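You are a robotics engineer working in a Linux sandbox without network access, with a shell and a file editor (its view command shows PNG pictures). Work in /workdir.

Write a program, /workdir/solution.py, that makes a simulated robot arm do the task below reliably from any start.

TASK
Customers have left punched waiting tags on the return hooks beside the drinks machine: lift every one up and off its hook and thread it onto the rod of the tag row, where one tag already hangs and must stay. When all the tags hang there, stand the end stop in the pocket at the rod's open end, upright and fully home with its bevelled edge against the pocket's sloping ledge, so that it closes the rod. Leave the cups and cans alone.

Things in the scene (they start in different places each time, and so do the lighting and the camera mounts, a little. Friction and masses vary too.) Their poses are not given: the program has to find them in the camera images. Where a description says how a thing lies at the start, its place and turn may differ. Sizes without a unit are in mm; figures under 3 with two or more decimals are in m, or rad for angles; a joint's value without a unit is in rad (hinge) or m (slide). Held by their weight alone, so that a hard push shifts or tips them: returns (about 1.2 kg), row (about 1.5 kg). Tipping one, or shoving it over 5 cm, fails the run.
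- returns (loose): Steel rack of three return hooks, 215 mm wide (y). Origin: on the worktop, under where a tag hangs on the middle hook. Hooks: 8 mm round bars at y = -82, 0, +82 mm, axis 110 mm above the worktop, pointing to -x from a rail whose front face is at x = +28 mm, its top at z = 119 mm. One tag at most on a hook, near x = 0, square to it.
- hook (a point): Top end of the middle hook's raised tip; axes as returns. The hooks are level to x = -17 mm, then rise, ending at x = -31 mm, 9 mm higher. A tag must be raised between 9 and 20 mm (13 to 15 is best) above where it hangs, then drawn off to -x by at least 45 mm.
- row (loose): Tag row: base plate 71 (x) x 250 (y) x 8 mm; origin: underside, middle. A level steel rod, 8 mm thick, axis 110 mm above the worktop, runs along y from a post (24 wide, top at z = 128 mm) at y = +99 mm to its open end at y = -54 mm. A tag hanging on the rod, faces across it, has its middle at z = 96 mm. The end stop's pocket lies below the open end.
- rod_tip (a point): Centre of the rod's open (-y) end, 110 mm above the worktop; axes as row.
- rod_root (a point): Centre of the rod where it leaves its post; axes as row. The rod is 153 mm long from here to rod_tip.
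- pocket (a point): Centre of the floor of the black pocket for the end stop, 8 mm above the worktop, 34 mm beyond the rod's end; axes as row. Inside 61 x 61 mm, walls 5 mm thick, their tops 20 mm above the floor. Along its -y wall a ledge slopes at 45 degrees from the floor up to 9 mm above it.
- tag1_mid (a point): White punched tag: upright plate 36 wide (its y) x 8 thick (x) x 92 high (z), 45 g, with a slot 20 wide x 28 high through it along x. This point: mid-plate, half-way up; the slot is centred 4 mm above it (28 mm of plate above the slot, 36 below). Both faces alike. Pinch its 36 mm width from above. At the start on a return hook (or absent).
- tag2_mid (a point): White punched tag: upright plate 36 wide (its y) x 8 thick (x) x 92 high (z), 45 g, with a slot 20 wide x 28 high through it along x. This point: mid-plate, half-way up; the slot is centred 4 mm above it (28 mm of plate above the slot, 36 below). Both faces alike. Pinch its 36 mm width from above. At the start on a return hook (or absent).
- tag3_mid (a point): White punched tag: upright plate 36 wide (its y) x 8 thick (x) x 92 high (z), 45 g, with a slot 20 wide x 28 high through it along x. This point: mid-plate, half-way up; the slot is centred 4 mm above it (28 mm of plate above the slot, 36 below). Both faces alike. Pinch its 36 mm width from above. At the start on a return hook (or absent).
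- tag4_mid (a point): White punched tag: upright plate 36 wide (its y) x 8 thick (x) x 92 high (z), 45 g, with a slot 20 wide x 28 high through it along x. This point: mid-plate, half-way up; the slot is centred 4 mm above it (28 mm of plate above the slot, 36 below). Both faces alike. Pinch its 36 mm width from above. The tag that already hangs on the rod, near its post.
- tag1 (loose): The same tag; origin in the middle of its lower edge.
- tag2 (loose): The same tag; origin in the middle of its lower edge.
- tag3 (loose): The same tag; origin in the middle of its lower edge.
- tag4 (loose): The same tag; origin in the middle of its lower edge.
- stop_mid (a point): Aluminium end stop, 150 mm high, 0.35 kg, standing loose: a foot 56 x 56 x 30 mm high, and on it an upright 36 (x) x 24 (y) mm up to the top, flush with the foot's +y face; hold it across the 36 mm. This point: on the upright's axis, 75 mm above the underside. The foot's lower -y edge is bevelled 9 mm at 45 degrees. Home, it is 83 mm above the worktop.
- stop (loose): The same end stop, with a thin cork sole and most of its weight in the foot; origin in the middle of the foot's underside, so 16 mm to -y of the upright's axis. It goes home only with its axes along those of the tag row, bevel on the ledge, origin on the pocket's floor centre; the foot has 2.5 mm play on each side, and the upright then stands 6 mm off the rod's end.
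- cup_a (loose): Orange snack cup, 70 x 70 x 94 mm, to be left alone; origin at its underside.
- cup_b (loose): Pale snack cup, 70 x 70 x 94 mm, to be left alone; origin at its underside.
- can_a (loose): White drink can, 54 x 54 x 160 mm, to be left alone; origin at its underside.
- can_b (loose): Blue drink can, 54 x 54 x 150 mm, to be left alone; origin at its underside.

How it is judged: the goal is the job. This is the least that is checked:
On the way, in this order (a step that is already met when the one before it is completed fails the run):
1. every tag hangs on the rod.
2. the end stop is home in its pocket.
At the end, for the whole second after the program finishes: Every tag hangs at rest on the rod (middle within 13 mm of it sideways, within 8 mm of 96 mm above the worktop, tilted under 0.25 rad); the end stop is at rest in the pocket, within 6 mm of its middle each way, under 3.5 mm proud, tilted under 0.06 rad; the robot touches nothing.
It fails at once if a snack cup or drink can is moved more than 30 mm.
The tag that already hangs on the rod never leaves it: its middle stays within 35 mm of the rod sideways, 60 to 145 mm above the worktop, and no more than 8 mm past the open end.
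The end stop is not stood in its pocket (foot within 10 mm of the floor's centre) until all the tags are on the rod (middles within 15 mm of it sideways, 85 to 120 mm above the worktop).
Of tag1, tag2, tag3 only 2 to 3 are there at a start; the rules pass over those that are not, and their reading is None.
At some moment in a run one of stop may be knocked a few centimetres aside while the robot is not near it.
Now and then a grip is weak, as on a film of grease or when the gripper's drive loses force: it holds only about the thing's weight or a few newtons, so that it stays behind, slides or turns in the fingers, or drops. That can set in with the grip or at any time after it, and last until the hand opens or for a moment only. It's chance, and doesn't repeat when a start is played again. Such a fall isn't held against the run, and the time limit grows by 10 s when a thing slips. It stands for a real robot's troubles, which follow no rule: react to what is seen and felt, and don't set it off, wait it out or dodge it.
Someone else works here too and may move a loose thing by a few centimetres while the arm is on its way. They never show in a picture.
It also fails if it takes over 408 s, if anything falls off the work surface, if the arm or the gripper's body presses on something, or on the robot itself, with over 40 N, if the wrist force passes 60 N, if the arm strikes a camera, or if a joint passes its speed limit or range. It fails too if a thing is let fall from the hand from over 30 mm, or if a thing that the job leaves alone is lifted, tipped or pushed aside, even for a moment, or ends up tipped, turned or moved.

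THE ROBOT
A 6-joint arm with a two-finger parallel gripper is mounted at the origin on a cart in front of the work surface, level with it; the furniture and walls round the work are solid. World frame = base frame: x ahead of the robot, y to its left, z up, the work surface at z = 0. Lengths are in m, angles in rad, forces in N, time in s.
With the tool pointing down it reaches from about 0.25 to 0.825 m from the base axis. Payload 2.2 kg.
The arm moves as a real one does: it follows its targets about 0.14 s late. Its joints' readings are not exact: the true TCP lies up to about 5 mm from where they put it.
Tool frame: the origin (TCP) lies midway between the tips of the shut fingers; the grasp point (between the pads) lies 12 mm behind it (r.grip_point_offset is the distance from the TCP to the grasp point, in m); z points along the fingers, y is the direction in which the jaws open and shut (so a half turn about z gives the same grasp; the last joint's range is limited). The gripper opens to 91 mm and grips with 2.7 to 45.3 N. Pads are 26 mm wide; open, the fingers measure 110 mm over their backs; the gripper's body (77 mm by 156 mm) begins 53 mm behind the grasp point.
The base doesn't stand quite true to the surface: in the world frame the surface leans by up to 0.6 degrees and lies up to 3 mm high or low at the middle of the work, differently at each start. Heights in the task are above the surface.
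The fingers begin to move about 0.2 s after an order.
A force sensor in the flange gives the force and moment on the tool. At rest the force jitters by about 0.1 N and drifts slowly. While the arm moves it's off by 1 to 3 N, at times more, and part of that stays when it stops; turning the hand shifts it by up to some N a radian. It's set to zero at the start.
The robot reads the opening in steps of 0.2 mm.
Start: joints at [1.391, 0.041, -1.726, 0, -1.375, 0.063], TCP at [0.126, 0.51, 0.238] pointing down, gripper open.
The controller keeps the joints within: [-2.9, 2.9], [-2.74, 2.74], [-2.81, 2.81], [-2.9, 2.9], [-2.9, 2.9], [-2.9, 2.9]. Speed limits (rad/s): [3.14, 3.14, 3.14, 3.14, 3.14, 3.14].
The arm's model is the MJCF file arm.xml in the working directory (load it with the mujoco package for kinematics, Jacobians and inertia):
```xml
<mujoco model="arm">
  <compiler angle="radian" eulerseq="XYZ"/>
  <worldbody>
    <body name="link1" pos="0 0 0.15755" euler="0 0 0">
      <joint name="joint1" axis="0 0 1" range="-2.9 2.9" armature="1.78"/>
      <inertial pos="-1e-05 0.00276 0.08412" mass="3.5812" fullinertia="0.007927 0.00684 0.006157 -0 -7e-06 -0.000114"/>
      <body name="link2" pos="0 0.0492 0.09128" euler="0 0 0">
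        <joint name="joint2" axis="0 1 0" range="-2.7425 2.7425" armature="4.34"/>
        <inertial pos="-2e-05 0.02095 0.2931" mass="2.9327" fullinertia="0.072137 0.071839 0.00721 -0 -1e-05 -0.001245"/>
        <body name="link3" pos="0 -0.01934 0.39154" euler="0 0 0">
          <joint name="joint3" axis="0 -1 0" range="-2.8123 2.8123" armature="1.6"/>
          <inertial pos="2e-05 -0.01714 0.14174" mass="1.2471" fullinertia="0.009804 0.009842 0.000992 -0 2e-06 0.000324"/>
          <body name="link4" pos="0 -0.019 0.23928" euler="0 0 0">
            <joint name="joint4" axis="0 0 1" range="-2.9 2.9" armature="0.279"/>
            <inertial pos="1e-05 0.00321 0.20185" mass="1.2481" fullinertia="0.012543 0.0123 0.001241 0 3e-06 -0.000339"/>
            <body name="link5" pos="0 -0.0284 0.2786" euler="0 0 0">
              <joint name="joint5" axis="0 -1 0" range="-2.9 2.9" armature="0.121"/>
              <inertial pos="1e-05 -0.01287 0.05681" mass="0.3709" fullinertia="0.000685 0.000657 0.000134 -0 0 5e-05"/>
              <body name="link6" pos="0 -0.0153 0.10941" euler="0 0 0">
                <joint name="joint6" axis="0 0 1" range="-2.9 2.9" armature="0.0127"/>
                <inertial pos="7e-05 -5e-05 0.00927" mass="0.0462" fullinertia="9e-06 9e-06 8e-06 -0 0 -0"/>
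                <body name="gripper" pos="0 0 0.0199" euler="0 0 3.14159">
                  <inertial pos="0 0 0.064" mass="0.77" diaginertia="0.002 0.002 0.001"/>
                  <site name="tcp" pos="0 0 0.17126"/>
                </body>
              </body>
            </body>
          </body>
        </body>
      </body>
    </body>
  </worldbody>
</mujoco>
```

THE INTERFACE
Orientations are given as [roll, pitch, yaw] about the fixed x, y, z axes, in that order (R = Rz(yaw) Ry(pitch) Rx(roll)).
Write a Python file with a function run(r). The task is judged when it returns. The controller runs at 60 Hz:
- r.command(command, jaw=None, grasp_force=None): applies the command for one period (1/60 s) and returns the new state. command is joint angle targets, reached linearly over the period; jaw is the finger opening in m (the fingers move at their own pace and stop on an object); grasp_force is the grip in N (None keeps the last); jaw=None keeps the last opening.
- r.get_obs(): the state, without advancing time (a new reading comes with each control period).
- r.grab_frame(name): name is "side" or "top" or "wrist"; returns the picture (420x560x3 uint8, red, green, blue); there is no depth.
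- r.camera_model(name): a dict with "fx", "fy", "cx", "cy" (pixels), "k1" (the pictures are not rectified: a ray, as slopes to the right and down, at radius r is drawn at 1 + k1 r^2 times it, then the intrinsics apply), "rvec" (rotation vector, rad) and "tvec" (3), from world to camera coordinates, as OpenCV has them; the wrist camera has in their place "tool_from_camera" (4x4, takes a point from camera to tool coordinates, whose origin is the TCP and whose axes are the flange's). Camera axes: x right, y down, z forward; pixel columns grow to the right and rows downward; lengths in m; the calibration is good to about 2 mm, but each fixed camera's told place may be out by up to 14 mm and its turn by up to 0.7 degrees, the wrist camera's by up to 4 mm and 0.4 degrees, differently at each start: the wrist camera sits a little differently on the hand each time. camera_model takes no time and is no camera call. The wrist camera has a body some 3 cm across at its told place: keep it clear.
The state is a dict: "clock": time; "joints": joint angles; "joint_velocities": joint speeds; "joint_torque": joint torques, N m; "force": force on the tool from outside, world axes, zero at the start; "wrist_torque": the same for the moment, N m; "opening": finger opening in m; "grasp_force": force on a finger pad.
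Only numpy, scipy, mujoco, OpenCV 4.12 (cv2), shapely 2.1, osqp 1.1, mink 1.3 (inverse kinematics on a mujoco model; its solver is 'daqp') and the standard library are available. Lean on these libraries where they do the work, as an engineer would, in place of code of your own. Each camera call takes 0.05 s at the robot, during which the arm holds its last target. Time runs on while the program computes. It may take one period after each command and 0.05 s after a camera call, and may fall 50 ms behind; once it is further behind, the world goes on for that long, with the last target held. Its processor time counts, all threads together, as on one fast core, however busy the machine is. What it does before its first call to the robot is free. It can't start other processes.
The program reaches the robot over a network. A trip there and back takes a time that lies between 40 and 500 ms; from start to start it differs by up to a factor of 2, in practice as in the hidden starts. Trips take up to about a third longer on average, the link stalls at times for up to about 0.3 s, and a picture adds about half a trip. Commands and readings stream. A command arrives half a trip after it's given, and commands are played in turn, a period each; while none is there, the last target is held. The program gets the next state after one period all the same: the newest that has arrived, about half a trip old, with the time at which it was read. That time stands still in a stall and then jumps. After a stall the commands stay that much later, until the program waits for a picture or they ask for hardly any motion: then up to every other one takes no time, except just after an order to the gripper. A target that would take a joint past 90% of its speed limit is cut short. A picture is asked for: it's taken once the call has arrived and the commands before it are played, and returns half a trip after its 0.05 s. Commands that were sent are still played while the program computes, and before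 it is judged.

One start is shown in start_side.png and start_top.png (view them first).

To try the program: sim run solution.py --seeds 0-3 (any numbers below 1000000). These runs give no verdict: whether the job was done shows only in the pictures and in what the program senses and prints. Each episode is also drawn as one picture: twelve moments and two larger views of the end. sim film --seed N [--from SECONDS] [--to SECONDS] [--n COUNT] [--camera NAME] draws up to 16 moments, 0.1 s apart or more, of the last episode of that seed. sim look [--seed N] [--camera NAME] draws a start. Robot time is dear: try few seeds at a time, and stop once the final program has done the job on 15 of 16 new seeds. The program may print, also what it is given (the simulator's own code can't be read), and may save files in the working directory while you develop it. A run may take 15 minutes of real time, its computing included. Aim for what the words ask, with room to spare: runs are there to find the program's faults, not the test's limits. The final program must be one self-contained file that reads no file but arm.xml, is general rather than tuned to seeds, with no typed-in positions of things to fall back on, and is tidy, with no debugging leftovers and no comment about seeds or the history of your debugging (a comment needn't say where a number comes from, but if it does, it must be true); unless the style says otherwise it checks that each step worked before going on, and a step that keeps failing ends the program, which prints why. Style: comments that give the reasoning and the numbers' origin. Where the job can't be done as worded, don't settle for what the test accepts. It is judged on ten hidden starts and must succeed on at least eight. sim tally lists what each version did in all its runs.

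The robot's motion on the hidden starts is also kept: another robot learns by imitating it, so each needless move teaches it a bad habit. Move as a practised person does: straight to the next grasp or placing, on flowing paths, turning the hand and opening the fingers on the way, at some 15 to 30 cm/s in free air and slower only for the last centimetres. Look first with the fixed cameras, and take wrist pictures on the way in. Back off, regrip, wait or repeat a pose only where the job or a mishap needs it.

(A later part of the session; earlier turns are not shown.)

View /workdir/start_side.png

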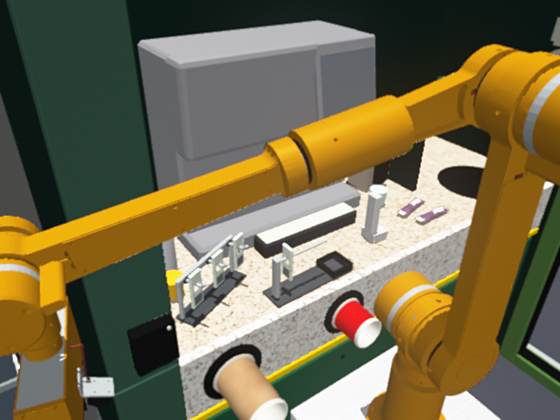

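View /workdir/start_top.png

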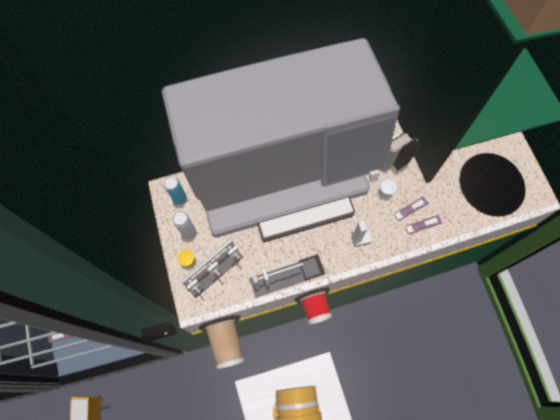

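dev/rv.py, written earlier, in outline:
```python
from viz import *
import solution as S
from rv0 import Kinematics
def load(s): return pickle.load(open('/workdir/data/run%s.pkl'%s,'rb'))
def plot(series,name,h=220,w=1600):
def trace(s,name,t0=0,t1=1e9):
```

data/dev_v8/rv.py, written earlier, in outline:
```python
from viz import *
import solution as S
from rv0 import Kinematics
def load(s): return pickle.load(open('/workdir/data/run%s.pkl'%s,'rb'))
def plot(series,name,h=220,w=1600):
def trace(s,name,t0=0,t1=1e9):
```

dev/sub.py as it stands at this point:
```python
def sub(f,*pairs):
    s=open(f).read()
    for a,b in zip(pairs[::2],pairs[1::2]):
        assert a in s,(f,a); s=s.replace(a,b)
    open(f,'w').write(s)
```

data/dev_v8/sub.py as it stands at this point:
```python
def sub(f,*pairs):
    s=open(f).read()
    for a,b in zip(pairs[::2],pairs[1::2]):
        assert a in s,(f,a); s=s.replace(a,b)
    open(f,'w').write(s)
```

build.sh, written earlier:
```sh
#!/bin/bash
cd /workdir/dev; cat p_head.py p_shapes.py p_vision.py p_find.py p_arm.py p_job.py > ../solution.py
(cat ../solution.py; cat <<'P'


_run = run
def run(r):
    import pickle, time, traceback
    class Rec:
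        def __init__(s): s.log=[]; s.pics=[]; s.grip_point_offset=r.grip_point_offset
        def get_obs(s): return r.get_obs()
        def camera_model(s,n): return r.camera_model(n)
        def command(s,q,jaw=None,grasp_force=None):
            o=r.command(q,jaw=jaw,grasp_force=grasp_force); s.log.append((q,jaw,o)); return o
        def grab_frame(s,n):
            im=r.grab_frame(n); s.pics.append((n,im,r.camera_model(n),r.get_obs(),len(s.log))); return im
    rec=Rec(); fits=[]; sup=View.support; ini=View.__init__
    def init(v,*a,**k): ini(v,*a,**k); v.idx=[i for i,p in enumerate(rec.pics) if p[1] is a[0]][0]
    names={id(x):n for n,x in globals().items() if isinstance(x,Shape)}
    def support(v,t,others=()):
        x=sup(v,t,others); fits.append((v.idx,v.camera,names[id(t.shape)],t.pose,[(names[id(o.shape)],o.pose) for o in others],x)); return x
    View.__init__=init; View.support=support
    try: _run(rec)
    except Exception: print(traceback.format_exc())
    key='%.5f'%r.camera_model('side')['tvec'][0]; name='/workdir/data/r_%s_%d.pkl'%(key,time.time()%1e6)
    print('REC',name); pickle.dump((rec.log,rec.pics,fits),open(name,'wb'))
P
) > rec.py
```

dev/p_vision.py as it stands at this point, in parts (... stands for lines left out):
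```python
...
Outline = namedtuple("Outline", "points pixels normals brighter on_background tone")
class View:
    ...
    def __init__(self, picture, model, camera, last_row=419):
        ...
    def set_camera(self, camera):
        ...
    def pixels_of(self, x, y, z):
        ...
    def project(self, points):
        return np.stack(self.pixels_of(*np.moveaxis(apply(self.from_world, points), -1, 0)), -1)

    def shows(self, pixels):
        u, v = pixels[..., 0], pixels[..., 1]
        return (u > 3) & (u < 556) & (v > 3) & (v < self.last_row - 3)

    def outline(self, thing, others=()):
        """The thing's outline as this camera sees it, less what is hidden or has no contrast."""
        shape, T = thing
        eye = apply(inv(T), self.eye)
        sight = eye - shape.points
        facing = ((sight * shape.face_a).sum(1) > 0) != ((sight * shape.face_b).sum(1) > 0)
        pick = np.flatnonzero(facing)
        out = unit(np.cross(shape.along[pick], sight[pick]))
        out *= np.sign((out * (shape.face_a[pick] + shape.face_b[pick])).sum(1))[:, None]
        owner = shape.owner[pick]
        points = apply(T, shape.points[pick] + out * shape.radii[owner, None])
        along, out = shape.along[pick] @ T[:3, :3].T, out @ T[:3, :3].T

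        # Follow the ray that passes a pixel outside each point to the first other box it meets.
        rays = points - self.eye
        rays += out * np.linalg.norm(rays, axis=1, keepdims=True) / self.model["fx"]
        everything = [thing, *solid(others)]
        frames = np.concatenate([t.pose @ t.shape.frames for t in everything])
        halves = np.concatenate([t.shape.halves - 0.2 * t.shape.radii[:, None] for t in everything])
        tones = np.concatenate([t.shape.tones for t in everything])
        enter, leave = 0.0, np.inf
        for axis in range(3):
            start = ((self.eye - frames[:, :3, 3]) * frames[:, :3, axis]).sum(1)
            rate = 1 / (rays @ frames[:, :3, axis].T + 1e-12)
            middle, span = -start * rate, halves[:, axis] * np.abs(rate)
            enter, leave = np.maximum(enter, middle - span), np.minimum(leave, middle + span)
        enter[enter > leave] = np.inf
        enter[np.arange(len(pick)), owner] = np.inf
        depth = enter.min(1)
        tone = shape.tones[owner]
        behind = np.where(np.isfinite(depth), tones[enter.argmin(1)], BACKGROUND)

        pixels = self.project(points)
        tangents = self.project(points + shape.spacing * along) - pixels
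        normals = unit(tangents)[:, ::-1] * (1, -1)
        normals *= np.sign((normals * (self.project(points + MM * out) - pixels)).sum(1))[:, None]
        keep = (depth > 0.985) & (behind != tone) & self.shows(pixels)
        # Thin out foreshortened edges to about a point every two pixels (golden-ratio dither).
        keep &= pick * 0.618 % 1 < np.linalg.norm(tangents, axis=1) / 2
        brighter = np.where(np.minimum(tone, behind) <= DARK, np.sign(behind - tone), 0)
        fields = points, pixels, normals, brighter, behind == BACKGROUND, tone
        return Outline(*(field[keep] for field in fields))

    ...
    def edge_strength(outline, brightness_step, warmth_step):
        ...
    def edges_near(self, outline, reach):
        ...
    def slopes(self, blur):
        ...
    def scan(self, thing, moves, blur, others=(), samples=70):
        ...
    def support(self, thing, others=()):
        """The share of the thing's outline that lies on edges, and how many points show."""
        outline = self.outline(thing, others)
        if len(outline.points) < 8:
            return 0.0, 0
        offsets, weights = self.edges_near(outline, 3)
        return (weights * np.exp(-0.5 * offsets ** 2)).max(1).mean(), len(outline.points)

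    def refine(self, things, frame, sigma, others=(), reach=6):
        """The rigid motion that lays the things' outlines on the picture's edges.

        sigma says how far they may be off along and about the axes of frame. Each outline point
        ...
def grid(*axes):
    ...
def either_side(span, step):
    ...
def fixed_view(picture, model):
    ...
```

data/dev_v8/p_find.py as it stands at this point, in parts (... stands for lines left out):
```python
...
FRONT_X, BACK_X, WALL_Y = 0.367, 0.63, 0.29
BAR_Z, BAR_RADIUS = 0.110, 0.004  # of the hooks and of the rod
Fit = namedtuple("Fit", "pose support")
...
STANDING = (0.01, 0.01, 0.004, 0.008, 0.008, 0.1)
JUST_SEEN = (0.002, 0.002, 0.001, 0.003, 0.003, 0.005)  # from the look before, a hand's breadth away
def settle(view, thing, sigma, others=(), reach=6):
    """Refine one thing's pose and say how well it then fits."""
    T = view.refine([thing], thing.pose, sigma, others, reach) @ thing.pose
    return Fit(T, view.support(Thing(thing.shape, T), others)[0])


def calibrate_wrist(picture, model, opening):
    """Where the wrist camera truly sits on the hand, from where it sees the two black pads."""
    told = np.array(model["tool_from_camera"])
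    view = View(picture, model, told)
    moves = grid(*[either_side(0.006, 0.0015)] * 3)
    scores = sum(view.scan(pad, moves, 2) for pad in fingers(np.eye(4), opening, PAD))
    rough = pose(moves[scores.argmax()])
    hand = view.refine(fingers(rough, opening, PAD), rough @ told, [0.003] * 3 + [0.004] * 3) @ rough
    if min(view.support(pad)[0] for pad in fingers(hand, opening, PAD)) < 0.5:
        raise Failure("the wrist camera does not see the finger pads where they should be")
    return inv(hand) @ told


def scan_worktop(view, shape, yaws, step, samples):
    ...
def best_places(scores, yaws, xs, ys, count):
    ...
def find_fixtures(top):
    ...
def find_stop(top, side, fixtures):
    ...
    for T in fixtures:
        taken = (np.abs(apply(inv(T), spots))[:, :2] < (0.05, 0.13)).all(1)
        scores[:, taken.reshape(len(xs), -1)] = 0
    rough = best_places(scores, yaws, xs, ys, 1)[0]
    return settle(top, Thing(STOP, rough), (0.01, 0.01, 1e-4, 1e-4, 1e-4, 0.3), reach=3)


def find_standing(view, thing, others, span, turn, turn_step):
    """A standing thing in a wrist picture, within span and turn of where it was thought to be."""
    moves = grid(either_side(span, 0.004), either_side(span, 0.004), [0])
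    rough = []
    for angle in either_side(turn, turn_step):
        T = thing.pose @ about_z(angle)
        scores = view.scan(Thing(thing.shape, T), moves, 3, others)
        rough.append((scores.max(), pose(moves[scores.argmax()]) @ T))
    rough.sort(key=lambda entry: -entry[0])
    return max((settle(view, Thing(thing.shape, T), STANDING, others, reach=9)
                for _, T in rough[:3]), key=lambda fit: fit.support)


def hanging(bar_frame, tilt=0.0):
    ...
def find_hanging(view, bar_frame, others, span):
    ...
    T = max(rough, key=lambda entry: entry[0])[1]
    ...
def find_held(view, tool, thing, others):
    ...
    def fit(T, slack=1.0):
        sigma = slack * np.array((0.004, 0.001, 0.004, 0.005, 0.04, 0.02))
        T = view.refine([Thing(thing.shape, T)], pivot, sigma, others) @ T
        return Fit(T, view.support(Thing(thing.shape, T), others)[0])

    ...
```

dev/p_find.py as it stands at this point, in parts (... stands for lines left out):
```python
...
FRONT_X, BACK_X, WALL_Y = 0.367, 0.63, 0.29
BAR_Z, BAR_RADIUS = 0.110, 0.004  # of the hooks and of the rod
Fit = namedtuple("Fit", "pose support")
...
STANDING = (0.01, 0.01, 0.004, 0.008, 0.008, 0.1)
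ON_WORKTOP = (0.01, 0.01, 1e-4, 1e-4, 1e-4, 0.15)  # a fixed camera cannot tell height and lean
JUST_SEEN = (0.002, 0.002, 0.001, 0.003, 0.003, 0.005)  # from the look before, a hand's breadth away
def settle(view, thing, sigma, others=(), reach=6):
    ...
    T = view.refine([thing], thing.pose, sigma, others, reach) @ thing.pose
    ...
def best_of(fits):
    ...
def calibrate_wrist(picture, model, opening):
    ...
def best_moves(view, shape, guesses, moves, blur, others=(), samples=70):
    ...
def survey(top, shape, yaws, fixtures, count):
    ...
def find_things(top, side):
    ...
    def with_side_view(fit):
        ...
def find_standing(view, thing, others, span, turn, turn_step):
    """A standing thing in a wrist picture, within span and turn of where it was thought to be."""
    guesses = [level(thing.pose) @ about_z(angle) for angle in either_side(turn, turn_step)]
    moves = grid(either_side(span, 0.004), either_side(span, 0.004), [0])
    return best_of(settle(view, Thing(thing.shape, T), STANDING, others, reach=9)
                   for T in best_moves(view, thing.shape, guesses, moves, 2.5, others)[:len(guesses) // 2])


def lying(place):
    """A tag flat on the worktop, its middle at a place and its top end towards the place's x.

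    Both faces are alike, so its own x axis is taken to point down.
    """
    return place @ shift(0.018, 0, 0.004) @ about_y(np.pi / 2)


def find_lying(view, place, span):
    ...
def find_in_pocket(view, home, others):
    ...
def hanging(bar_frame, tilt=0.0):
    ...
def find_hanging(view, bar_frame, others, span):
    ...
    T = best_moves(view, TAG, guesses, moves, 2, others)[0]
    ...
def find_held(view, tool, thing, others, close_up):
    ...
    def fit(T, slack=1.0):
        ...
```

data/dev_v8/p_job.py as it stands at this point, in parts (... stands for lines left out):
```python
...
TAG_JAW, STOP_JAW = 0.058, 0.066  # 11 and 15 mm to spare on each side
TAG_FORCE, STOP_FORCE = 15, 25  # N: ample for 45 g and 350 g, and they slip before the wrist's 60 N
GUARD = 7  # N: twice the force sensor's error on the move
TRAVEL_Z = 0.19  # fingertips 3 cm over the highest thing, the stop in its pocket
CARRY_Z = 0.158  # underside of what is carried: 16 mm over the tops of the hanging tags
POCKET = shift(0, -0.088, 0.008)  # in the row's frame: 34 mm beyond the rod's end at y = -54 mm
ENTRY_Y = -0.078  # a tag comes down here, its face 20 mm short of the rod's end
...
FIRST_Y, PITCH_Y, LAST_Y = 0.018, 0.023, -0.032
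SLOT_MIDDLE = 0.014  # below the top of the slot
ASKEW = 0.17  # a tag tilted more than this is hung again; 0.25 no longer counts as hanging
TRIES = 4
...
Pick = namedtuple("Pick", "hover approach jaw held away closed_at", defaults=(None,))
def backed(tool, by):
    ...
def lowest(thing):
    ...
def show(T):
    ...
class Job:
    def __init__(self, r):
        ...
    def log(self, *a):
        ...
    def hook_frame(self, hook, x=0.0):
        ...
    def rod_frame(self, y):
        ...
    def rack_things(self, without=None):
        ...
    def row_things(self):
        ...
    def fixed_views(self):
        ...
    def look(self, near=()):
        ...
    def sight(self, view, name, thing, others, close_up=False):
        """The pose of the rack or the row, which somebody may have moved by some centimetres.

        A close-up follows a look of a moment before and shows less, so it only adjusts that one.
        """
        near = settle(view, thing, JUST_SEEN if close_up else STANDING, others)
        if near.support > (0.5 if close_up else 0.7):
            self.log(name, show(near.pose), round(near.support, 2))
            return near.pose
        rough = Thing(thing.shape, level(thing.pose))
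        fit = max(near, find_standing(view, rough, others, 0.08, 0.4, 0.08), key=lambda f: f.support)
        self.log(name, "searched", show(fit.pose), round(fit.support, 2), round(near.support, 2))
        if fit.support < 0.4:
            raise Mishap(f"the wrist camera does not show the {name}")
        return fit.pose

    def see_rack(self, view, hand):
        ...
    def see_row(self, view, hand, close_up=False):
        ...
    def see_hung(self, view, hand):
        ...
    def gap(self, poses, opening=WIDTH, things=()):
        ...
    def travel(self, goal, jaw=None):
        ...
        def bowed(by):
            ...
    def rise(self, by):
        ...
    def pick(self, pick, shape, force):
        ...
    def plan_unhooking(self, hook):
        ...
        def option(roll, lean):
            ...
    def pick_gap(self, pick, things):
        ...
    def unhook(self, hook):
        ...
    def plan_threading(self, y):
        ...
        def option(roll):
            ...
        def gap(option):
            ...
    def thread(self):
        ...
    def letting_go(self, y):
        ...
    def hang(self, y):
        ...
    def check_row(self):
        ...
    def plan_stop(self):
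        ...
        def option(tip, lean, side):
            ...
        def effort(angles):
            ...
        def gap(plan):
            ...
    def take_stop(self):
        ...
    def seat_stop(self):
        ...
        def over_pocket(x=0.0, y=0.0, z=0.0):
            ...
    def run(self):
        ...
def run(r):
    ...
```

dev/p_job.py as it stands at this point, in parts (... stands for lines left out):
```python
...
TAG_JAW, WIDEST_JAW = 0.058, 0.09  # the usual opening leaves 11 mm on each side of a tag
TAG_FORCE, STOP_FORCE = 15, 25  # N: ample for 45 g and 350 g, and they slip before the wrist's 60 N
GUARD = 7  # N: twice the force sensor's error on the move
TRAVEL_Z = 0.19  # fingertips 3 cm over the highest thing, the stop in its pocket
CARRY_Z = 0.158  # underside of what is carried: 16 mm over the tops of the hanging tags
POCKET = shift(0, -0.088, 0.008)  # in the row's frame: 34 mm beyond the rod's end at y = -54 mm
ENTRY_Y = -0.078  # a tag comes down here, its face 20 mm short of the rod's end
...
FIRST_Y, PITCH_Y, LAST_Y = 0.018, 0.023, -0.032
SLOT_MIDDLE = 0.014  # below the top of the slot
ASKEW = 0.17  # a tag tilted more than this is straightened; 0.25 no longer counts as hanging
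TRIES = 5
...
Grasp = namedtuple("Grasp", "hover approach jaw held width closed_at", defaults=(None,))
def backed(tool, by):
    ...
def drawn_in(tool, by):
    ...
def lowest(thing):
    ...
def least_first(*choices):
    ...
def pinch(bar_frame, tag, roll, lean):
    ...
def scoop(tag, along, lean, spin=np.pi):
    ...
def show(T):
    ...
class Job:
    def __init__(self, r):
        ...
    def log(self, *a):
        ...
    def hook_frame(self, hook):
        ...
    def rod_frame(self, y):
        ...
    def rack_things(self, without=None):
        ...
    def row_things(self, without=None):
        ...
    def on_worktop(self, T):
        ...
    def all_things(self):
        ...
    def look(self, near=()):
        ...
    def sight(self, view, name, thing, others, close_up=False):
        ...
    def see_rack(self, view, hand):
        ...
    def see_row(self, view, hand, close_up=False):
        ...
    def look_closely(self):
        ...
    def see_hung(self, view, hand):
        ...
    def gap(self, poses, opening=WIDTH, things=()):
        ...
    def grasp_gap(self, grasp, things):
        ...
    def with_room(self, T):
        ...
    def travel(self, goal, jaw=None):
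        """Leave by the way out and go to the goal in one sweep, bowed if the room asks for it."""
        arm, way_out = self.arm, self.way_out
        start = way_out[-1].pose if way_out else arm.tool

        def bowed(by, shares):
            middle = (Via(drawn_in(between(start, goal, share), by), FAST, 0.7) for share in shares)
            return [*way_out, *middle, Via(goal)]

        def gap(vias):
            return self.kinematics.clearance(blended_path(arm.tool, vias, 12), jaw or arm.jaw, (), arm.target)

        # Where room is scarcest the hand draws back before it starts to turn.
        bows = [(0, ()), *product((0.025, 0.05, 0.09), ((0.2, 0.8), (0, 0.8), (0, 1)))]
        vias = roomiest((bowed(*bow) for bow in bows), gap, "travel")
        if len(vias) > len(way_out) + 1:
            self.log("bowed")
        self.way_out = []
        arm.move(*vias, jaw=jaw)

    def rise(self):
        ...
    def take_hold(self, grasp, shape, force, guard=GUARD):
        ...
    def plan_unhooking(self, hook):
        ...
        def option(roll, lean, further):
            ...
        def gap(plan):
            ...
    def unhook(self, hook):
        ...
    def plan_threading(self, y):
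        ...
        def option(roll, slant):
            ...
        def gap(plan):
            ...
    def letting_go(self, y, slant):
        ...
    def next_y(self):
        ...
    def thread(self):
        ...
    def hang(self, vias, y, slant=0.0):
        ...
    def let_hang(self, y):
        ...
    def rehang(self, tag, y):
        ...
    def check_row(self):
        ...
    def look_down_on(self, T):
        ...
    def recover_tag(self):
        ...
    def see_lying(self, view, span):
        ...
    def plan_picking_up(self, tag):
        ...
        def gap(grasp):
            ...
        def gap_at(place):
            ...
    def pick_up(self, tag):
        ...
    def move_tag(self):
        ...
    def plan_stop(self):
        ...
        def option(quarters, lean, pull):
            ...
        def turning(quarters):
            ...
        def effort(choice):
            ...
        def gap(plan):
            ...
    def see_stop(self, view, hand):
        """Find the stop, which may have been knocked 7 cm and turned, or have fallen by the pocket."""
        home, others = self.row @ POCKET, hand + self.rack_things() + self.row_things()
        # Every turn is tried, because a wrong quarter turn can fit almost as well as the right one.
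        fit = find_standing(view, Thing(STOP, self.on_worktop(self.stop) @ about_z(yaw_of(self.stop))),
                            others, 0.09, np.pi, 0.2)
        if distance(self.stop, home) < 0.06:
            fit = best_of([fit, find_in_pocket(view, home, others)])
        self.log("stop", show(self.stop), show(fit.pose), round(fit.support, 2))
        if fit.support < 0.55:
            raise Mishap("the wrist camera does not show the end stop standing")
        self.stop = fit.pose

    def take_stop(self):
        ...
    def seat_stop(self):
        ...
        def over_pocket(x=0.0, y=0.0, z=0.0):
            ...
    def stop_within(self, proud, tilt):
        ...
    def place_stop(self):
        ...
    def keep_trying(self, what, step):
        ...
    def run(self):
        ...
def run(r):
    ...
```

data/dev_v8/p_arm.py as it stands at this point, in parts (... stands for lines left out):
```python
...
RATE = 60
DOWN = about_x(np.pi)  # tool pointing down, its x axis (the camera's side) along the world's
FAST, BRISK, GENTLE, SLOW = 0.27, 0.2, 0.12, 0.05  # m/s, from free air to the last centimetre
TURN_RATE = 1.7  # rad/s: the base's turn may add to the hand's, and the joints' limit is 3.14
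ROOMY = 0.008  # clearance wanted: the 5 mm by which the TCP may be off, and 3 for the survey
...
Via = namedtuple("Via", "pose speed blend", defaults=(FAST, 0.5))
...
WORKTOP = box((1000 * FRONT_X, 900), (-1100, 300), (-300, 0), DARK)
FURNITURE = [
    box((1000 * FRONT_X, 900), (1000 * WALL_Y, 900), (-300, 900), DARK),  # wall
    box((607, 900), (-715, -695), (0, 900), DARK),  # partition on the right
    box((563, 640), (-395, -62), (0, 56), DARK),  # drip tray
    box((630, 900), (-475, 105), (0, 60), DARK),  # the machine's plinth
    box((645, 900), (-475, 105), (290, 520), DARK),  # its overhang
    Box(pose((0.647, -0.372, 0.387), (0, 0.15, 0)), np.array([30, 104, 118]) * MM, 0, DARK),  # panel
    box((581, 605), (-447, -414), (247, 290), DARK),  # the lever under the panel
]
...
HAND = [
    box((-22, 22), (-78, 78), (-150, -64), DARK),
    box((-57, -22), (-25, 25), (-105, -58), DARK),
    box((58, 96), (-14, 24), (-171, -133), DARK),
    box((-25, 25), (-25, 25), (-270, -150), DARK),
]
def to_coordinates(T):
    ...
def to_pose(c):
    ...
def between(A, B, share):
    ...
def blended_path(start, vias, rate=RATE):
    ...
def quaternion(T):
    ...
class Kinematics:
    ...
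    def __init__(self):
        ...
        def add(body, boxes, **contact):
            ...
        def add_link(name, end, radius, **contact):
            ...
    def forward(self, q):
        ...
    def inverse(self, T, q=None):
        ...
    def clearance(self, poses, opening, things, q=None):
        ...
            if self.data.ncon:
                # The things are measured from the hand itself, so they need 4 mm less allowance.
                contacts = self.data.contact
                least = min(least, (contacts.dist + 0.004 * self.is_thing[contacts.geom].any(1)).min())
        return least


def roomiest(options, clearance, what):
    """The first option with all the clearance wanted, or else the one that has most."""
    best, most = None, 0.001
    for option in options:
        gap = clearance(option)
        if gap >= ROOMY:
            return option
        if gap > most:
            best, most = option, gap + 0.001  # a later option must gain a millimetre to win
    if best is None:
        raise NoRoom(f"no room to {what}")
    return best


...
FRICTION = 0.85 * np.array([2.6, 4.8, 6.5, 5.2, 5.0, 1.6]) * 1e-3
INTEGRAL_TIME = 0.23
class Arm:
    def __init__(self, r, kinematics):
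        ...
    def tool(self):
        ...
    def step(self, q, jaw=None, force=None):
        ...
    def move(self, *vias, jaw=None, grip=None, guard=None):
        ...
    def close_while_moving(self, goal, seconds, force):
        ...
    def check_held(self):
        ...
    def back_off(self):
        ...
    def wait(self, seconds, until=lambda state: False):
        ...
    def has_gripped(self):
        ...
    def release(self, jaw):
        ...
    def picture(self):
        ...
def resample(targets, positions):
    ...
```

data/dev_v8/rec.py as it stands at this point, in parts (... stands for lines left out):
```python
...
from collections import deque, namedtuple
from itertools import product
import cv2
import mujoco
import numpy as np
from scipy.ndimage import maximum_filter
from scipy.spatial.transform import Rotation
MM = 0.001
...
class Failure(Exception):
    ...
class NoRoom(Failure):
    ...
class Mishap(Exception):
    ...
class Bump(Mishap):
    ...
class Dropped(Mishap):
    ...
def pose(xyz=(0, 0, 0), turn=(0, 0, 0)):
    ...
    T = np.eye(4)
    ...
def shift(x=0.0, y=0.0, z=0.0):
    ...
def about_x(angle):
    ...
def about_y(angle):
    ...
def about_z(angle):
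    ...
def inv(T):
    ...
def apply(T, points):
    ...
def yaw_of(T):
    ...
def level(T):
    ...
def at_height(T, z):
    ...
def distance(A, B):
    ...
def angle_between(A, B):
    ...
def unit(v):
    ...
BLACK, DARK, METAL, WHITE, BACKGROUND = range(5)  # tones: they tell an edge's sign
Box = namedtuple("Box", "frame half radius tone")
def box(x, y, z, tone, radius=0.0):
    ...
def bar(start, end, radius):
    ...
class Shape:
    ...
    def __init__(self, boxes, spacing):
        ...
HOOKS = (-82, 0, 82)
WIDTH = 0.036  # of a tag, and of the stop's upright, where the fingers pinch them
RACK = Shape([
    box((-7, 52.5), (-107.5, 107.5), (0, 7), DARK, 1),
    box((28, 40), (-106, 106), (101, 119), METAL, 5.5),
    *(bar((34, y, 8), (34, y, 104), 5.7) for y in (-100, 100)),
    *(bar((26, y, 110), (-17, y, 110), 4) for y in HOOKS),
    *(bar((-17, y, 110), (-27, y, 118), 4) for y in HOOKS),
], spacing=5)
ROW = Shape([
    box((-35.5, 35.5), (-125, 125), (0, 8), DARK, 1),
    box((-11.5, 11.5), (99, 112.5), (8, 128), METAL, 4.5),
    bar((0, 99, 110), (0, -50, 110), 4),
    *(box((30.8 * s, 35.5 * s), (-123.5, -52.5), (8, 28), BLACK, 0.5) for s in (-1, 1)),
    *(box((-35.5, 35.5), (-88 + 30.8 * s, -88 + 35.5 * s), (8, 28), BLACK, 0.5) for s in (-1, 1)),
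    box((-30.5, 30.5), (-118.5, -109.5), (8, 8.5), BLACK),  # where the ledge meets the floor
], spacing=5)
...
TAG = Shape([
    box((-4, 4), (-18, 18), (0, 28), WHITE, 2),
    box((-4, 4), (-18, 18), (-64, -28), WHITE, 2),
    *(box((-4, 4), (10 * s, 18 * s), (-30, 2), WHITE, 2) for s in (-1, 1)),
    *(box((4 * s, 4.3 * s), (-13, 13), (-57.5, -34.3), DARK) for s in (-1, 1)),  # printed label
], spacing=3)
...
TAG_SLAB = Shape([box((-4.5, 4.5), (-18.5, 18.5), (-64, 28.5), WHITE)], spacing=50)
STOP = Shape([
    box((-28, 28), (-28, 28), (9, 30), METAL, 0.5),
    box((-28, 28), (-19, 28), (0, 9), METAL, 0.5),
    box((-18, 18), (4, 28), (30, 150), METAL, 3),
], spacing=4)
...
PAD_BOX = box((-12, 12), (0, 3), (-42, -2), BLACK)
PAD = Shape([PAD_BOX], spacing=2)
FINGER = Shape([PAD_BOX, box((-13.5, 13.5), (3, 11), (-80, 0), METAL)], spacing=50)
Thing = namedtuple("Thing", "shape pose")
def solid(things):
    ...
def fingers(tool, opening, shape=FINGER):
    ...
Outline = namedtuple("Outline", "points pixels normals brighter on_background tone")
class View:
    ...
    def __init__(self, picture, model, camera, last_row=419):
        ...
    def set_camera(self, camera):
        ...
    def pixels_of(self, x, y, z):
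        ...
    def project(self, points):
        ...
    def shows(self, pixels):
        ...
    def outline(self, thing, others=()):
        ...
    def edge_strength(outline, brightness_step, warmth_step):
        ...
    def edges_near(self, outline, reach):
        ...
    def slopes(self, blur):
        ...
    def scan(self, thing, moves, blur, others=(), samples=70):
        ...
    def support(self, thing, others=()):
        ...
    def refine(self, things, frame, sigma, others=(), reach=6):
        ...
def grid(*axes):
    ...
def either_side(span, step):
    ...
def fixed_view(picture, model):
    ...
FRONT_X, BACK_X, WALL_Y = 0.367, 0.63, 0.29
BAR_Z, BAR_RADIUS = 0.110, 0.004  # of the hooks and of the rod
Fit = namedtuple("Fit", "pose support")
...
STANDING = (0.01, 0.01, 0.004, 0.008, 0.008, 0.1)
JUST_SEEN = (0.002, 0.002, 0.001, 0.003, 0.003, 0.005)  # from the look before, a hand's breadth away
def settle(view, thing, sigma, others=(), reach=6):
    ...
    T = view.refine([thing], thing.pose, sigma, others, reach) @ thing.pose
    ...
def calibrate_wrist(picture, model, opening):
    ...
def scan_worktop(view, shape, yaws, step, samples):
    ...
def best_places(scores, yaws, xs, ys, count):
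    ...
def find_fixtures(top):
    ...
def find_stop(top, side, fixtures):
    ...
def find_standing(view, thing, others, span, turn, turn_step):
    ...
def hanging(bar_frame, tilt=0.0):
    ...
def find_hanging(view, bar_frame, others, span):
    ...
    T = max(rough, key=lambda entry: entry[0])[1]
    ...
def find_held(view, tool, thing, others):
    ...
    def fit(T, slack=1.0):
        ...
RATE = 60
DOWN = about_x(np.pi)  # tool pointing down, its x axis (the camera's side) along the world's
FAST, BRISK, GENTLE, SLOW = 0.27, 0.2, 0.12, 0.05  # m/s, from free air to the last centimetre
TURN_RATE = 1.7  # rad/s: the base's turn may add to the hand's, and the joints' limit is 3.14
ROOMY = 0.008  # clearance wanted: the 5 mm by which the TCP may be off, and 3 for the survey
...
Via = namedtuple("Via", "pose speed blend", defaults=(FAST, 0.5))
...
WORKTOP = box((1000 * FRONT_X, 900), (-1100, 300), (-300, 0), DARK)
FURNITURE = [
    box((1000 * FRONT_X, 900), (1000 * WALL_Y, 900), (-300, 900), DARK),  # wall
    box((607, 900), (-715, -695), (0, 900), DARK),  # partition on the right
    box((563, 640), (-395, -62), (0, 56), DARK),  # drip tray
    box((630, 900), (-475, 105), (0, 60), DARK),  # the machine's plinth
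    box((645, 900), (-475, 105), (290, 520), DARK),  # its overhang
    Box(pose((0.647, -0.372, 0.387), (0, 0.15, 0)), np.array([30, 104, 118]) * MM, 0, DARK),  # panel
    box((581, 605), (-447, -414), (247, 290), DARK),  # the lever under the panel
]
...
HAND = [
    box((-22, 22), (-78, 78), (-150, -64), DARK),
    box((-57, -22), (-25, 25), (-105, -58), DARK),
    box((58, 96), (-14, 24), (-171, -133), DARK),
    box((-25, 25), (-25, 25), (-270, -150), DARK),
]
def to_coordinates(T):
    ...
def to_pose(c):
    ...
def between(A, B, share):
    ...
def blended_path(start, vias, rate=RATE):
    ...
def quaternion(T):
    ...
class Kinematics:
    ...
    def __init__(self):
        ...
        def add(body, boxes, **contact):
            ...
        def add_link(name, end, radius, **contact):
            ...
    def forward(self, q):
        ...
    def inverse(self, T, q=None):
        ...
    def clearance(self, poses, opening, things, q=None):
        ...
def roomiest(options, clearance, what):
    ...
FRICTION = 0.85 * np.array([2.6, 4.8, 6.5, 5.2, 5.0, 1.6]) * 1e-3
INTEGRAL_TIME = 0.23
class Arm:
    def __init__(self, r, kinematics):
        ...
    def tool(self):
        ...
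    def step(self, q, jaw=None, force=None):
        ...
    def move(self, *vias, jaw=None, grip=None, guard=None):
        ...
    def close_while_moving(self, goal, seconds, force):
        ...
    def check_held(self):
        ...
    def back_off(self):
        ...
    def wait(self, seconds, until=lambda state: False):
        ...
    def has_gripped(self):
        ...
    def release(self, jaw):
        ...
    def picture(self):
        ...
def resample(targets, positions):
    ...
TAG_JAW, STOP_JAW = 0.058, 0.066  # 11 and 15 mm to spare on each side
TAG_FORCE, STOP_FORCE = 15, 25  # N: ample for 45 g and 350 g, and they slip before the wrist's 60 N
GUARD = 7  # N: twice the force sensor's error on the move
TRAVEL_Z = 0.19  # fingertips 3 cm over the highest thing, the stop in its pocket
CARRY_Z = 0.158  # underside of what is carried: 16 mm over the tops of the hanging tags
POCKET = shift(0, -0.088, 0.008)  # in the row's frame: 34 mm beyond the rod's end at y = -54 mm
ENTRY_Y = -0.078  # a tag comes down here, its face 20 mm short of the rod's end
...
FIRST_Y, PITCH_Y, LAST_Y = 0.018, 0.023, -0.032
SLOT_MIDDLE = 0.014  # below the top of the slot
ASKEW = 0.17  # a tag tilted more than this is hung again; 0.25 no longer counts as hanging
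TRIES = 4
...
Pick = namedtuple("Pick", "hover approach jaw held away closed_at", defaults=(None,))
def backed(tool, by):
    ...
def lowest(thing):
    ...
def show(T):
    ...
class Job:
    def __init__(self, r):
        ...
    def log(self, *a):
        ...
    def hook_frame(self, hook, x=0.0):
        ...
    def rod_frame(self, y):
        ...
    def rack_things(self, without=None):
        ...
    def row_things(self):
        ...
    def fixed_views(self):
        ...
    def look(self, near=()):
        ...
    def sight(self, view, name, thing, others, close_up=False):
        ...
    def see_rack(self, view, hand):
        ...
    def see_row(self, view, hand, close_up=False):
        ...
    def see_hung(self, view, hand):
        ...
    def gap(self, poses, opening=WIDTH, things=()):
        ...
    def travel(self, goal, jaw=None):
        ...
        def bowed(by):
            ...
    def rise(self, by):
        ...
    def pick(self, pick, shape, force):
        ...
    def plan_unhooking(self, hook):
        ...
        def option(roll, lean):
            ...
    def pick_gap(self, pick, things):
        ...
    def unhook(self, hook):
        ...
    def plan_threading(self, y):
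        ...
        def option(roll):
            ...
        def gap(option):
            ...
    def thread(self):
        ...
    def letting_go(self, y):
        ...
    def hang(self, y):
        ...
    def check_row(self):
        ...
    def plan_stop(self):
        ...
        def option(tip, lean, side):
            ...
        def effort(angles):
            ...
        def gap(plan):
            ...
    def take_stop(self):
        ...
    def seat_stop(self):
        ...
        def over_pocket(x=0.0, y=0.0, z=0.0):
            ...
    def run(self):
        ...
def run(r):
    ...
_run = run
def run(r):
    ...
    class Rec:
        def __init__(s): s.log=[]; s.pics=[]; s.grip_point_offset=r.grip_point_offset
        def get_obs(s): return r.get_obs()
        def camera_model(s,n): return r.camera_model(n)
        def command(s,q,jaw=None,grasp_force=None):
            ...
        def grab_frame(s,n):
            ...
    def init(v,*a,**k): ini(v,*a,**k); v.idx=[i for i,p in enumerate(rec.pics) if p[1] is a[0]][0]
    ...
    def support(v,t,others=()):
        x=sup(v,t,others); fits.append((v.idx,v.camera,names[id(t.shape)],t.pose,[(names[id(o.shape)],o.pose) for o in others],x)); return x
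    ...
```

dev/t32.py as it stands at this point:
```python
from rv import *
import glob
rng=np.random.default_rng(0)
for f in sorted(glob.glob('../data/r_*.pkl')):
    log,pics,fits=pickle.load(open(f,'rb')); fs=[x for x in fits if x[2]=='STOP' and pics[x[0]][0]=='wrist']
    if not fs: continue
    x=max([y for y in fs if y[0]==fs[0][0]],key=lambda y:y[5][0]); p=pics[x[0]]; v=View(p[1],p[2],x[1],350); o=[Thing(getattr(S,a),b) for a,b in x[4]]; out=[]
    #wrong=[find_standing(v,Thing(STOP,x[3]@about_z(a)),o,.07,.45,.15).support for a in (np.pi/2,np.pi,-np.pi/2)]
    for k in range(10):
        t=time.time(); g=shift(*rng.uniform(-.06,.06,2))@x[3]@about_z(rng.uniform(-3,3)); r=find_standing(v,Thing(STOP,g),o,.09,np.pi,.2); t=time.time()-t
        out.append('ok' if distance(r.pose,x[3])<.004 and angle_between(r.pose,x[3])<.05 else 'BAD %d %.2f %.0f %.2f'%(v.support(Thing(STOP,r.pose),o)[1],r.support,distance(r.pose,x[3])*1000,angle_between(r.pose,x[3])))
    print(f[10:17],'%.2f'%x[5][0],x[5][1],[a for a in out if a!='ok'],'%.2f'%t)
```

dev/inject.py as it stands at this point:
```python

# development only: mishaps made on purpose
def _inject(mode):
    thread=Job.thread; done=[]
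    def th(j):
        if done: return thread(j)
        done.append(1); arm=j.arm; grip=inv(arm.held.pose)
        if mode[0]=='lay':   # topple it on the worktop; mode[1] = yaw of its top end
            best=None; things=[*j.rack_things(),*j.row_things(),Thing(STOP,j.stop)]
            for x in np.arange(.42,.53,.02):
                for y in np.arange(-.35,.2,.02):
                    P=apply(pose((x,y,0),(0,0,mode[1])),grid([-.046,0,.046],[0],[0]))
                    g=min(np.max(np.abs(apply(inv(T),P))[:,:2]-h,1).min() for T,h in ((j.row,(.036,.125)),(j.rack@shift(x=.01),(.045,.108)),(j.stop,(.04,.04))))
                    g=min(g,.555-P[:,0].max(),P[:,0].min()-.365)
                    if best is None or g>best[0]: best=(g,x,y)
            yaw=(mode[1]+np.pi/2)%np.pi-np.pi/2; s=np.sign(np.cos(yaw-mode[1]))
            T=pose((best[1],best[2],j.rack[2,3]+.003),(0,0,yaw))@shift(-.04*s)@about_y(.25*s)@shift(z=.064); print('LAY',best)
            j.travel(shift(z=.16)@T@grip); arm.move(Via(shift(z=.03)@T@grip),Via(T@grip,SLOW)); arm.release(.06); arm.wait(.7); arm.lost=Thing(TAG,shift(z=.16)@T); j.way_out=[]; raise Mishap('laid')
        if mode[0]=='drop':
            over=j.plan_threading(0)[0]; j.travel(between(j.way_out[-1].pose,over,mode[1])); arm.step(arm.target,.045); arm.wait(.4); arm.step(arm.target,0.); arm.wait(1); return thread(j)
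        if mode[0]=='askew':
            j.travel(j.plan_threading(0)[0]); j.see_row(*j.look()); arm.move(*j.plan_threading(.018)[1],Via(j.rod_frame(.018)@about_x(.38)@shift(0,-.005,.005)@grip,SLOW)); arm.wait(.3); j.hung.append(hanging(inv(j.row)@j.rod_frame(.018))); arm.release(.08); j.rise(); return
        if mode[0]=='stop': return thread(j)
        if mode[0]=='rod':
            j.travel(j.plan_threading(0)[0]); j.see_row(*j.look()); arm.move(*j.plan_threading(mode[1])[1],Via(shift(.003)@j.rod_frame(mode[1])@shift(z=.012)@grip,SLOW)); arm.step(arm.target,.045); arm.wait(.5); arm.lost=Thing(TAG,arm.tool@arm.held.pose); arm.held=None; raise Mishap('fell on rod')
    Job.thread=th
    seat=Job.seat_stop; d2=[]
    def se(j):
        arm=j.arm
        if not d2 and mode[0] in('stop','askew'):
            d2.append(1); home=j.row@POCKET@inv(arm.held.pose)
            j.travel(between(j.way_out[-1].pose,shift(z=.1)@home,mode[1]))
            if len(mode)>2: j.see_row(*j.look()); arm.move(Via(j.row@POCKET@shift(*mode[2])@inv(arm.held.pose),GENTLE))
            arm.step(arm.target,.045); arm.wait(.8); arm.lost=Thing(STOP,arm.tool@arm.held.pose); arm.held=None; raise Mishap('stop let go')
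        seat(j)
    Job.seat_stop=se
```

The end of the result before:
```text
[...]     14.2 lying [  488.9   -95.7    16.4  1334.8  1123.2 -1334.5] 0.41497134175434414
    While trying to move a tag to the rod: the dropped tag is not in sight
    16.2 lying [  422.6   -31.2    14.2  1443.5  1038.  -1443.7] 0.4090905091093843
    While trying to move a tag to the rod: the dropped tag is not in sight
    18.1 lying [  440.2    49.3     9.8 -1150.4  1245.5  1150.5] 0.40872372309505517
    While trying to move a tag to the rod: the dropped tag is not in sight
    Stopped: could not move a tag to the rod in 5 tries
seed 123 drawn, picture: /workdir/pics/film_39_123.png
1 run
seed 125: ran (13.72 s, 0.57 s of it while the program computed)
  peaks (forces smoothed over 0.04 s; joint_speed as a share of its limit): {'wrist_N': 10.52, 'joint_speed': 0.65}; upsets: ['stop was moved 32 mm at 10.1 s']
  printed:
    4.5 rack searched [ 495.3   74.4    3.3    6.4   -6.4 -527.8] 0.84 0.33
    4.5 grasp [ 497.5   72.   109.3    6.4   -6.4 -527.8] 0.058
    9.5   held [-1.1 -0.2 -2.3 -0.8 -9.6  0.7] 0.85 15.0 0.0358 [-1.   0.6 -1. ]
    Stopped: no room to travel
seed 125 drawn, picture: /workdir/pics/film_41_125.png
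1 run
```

```bash
cd /workdir/dev; cat > t33.py <<'E'
from rv import *
import glob
sheet(123,'../pics/a1.png',[4,5],1.3,2)
for f in sorted(glob.glob('../data/r_0.21869*.pkl'))[1:2]:
    log,pics,fits=pickle.load(open(f,'rb')); fs=[x for x in fits if x[2]=='STOP' and pics[x[0]][0]=='wrist']
    x=max([y for y in fs if y[0]==fs[0][0]],key=lambda y:y[5][0]); p=pics[x[0]]; v=View(p[1],p[2],x[1],350); o=[Thing(getattr(S,a),b) for a,b in x[4]]; T=[Thing(STOP,x[3])]
    for a in np.arange(8)*np.pi/4:
        r=find_standing(v,Thing(STOP,shift(.13*np.cos(a),.13*np.sin(a))@x[3]),o,.06,np.pi,.2); print(show(r.pose),r.support,v.support(Thing(STOP,r.pose),o))
        if r.support>.7: T.append(Thing(STOP,r.pose))
    save('../pics/a2.png',draw(p[1],v,T,1.3))
cv2.imwrite('../pics/a.png',np.hstack([cv2.imread('../pics/a%d.png'%i) for i in (1,2)]))
E
python3 t33.py
```

View /workdir/pics/a.png

```text
[ 588.6 -493.6    3.5    0.9   -3.1 1678.4] 0.2497158930688414 (np.float64(0.2497158930688414), 104)
[ 469.9 -359.4    3.5   -8.7   -5.7 1191.3] 0.5385358107226049 (np.float64(0.5385358107226049), 107)
[  419.7  -333.9    -0.5     6.9    -6.7 -1946.4] 0.9302075271362603 (np.float64(0.9302075271362603), 91)
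[  386.8  -349.4     2.6     3.1    -2.4 -1447.1] 0.21743725553898663 (np.float64(0.21743725553898663), 99)
[ 337.7 -536.     2.5   -0.7   -0.1 1581. ] 0.30682701507267957 (np.float64(0.30682701507267957), 54)
[ 337.7 -570.3    1.6    1.     0.5 1583.8] 0.555440986366249 (np.float64(0.555440986366249), 50)
[ 473.7 -591.6    1.6   -1.    -0.6 1638.5] 0.889922236724993 (np.float64(0.889922236724993), 57)
[ 511.4 -575.9    1.6    0.4    0.4 1785.3] 0.6166140605798872 (np.float64(0.6166140605798872), 30)
```

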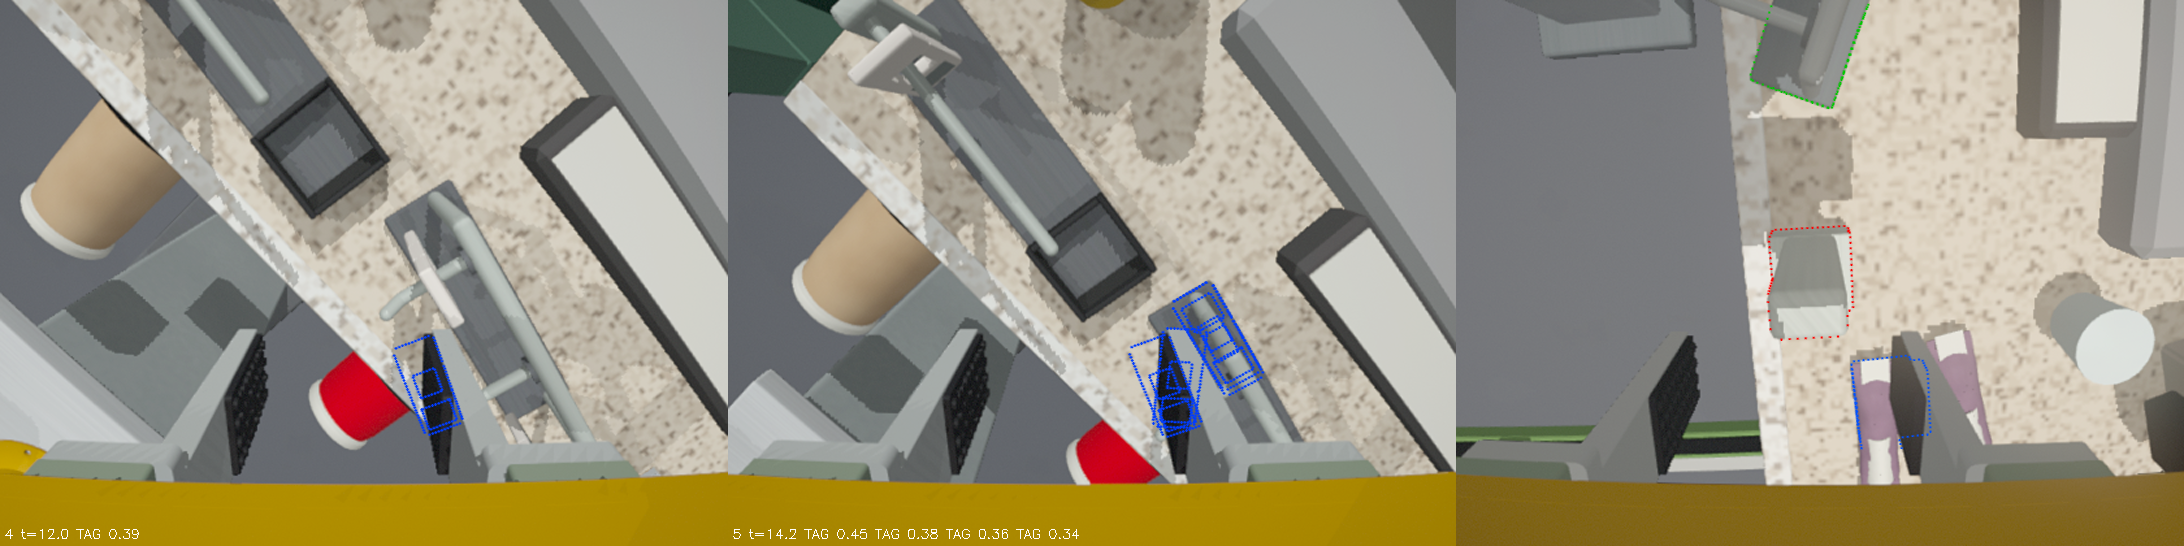

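```bash
cd /workdir/dev; python3 - <<'E'
from sub import sub
sub('p_vision.py','''    def outline(self, thing, others=()):''','''    def outline(self, thing, others=(), cropped=True):''','''(behind != tone) & self.shows(pixels)''','''(behind != tone) & (self.shows(pixels) | (not cropped))''',
'''        """The share of the thing's outline that lies on edges, and how many points show."""''','''        """The share of the thing's visible outline that lies on edges."""''','''            return 0.0, 0
''','''            return 0.0
''','''.max(1).mean(), len(outline.points)
''','''.max(1).mean()

    def share_shown(self, thing, others):
        """The share of the thing's outline that is in the picture and not hidden."""
        return len(self.outline(thing, others).points) / max(1, len(self.outline(thing, (), False).points))
''')
s=open('p_find.py').read().replace(', others)[0])',', others))').replace('view.support(pad)[0]','view.support(pad)')
a=s.index('def find_standing('); b=s.index('def lying(')
s=s[:a]+'''def find_standing(view, thing, others, turn, turn_step):
    """A standing thing in a wrist picture, within 85 mm and turn of where it was thought to be."""
    guesses = [level(thing.pose) @ about_z(angle) for angle in either_side(turn, turn_step)]
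    moves = grid(*[either_side(0.085, 0.004)] * 2, [0])
    moves = moves[np.linalg.norm(moves, axis=1) < 0.085]
    fits = [settle(view, Thing(thing.shape, T), STANDING, others, reach=9)
            for T in best_moves(view, thing.shape, guesses, moves, 2.5, others)[:len(guesses) // 2]]
    # Half an outline is easily matched by something else, so a fit that shows more is preferred.
    return max(fits, key=lambda fit: fit.support * view.share_shown(Thing(thing.shape, fit.pose), others) ** 0.5)


'''+s[b:]
open('p_find.py','w').write(s)
sub('p_job.py','others, 0.08, 0.4, 0.08)','others, 0.4, 0.08)','others, 0.09, np.pi, 0.2)','others, np.pi, np.pi / 18)',
'''        vias = roomiest((bowed(*bow) for bow in bows), gap, "travel")
''','''        # However tight it is where the hand now is, it has to leave.
        least = min(0.001, self.gap([arm.tool, *(via.pose for via in way_out)], jaw or arm.jaw) - 0.002)
        vias = roomiest((bowed(*bow) for bow in bows), gap, "travel", least)
''')
sub('p_arm.py','def roomiest(options, clearance, what):','def roomiest(options, clearance, what, least=0.001):','best, most = None, 0.001','best, most = None, least')
sub('build.sh','o.pose) for o in others],x)); return x','o.pose) for o in others],(x,0))); return x')
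s=open('t32.py').read().replace("o,.09,np.pi,.2","o,np.pi,np.pi/18").replace("'BAD %d %.2f %.0f %.2f'%(v.support(Thing(STOP,r.pose),o)[1],","'BAD %.2f %.2f %.0f %.2f'%(v.share_shown(Thing(STOP,r.pose),o),").replace("x[5][1],","round(v.share_shown(Thing(STOP,x[3]),o),2),").replace("-.06,.06","-.055,.055").replace("range(10)","range(16)")
open('t32.py','w').write(s)
sub('inject.py','about_x(.38)@shift(0,-.005,.005)','about_x(-.38)@shift(0,.005,.005)')
E
./build.sh; python3 t32.py
```

```text
0.21096 0.92 1.0 [] 0.21
0.21658 0.94 1.0 [] 0.19
0.21676 0.97 1.0 [] 0.21
0.21676 0.97 1.0 [] 0.18
0.21869 0.82 1.0 [] 0.14
0.21869 0.88 1.0 [] 0.17
0.21869 0.87 1.0 [] 0.16
0.22294 0.95 1.0 [] 0.14
0.22391 0.76 1.0 [] 0.15
0.22391 0.77 1.0 [] 0.14
0.22573 0.90 1.0 [] 0.14
0.22936 0.97 1.0 ['BAD 1.00 0.74 1 1.57'] 0.13
0.22936 0.94 1.0 ['BAD 1.00 0.75 1 1.57', 'BAD 1.00 0.75 1 1.57', 'BAD 1.00 0.75 1 1.57'] 0.14
0.23109 0.89 1.0 [] 0.14
0.23704 0.96 1.0 [] 0.19
0.24421 0.98 1.0 [] 0.16
0.24609 0.76 0.98 ['BAD 0.99 0.78 2 1.56', 'BAD 0.99 0.78 2 1.57', 'BAD 0.99 0.78 2 1.57', 'BAD 0.99 0.78 2 1.57', 'BAD 0.99 0.78 2 1.57', 'BAD 0.99 0.78 2 1.56', 'BAD 0.99 0.78 2 1.56', 'BAD 0.99 0.78 2 1.57', 'BAD 0.99 0.78 2 1.57', 'BAD 0.99 0.78 2 1.57', 'BAD 0.99 0.78 2 1.57', 'BAD 0.99 0.78 2 1.57', 'BAD 0.99 0.78 2 1.57', 'BAD 0.99 0.78 2 1.57', 'BAD 0.99 0.78 2 1.57', 'BAD 0.99 0.78 2 1.57'] 0.19
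```

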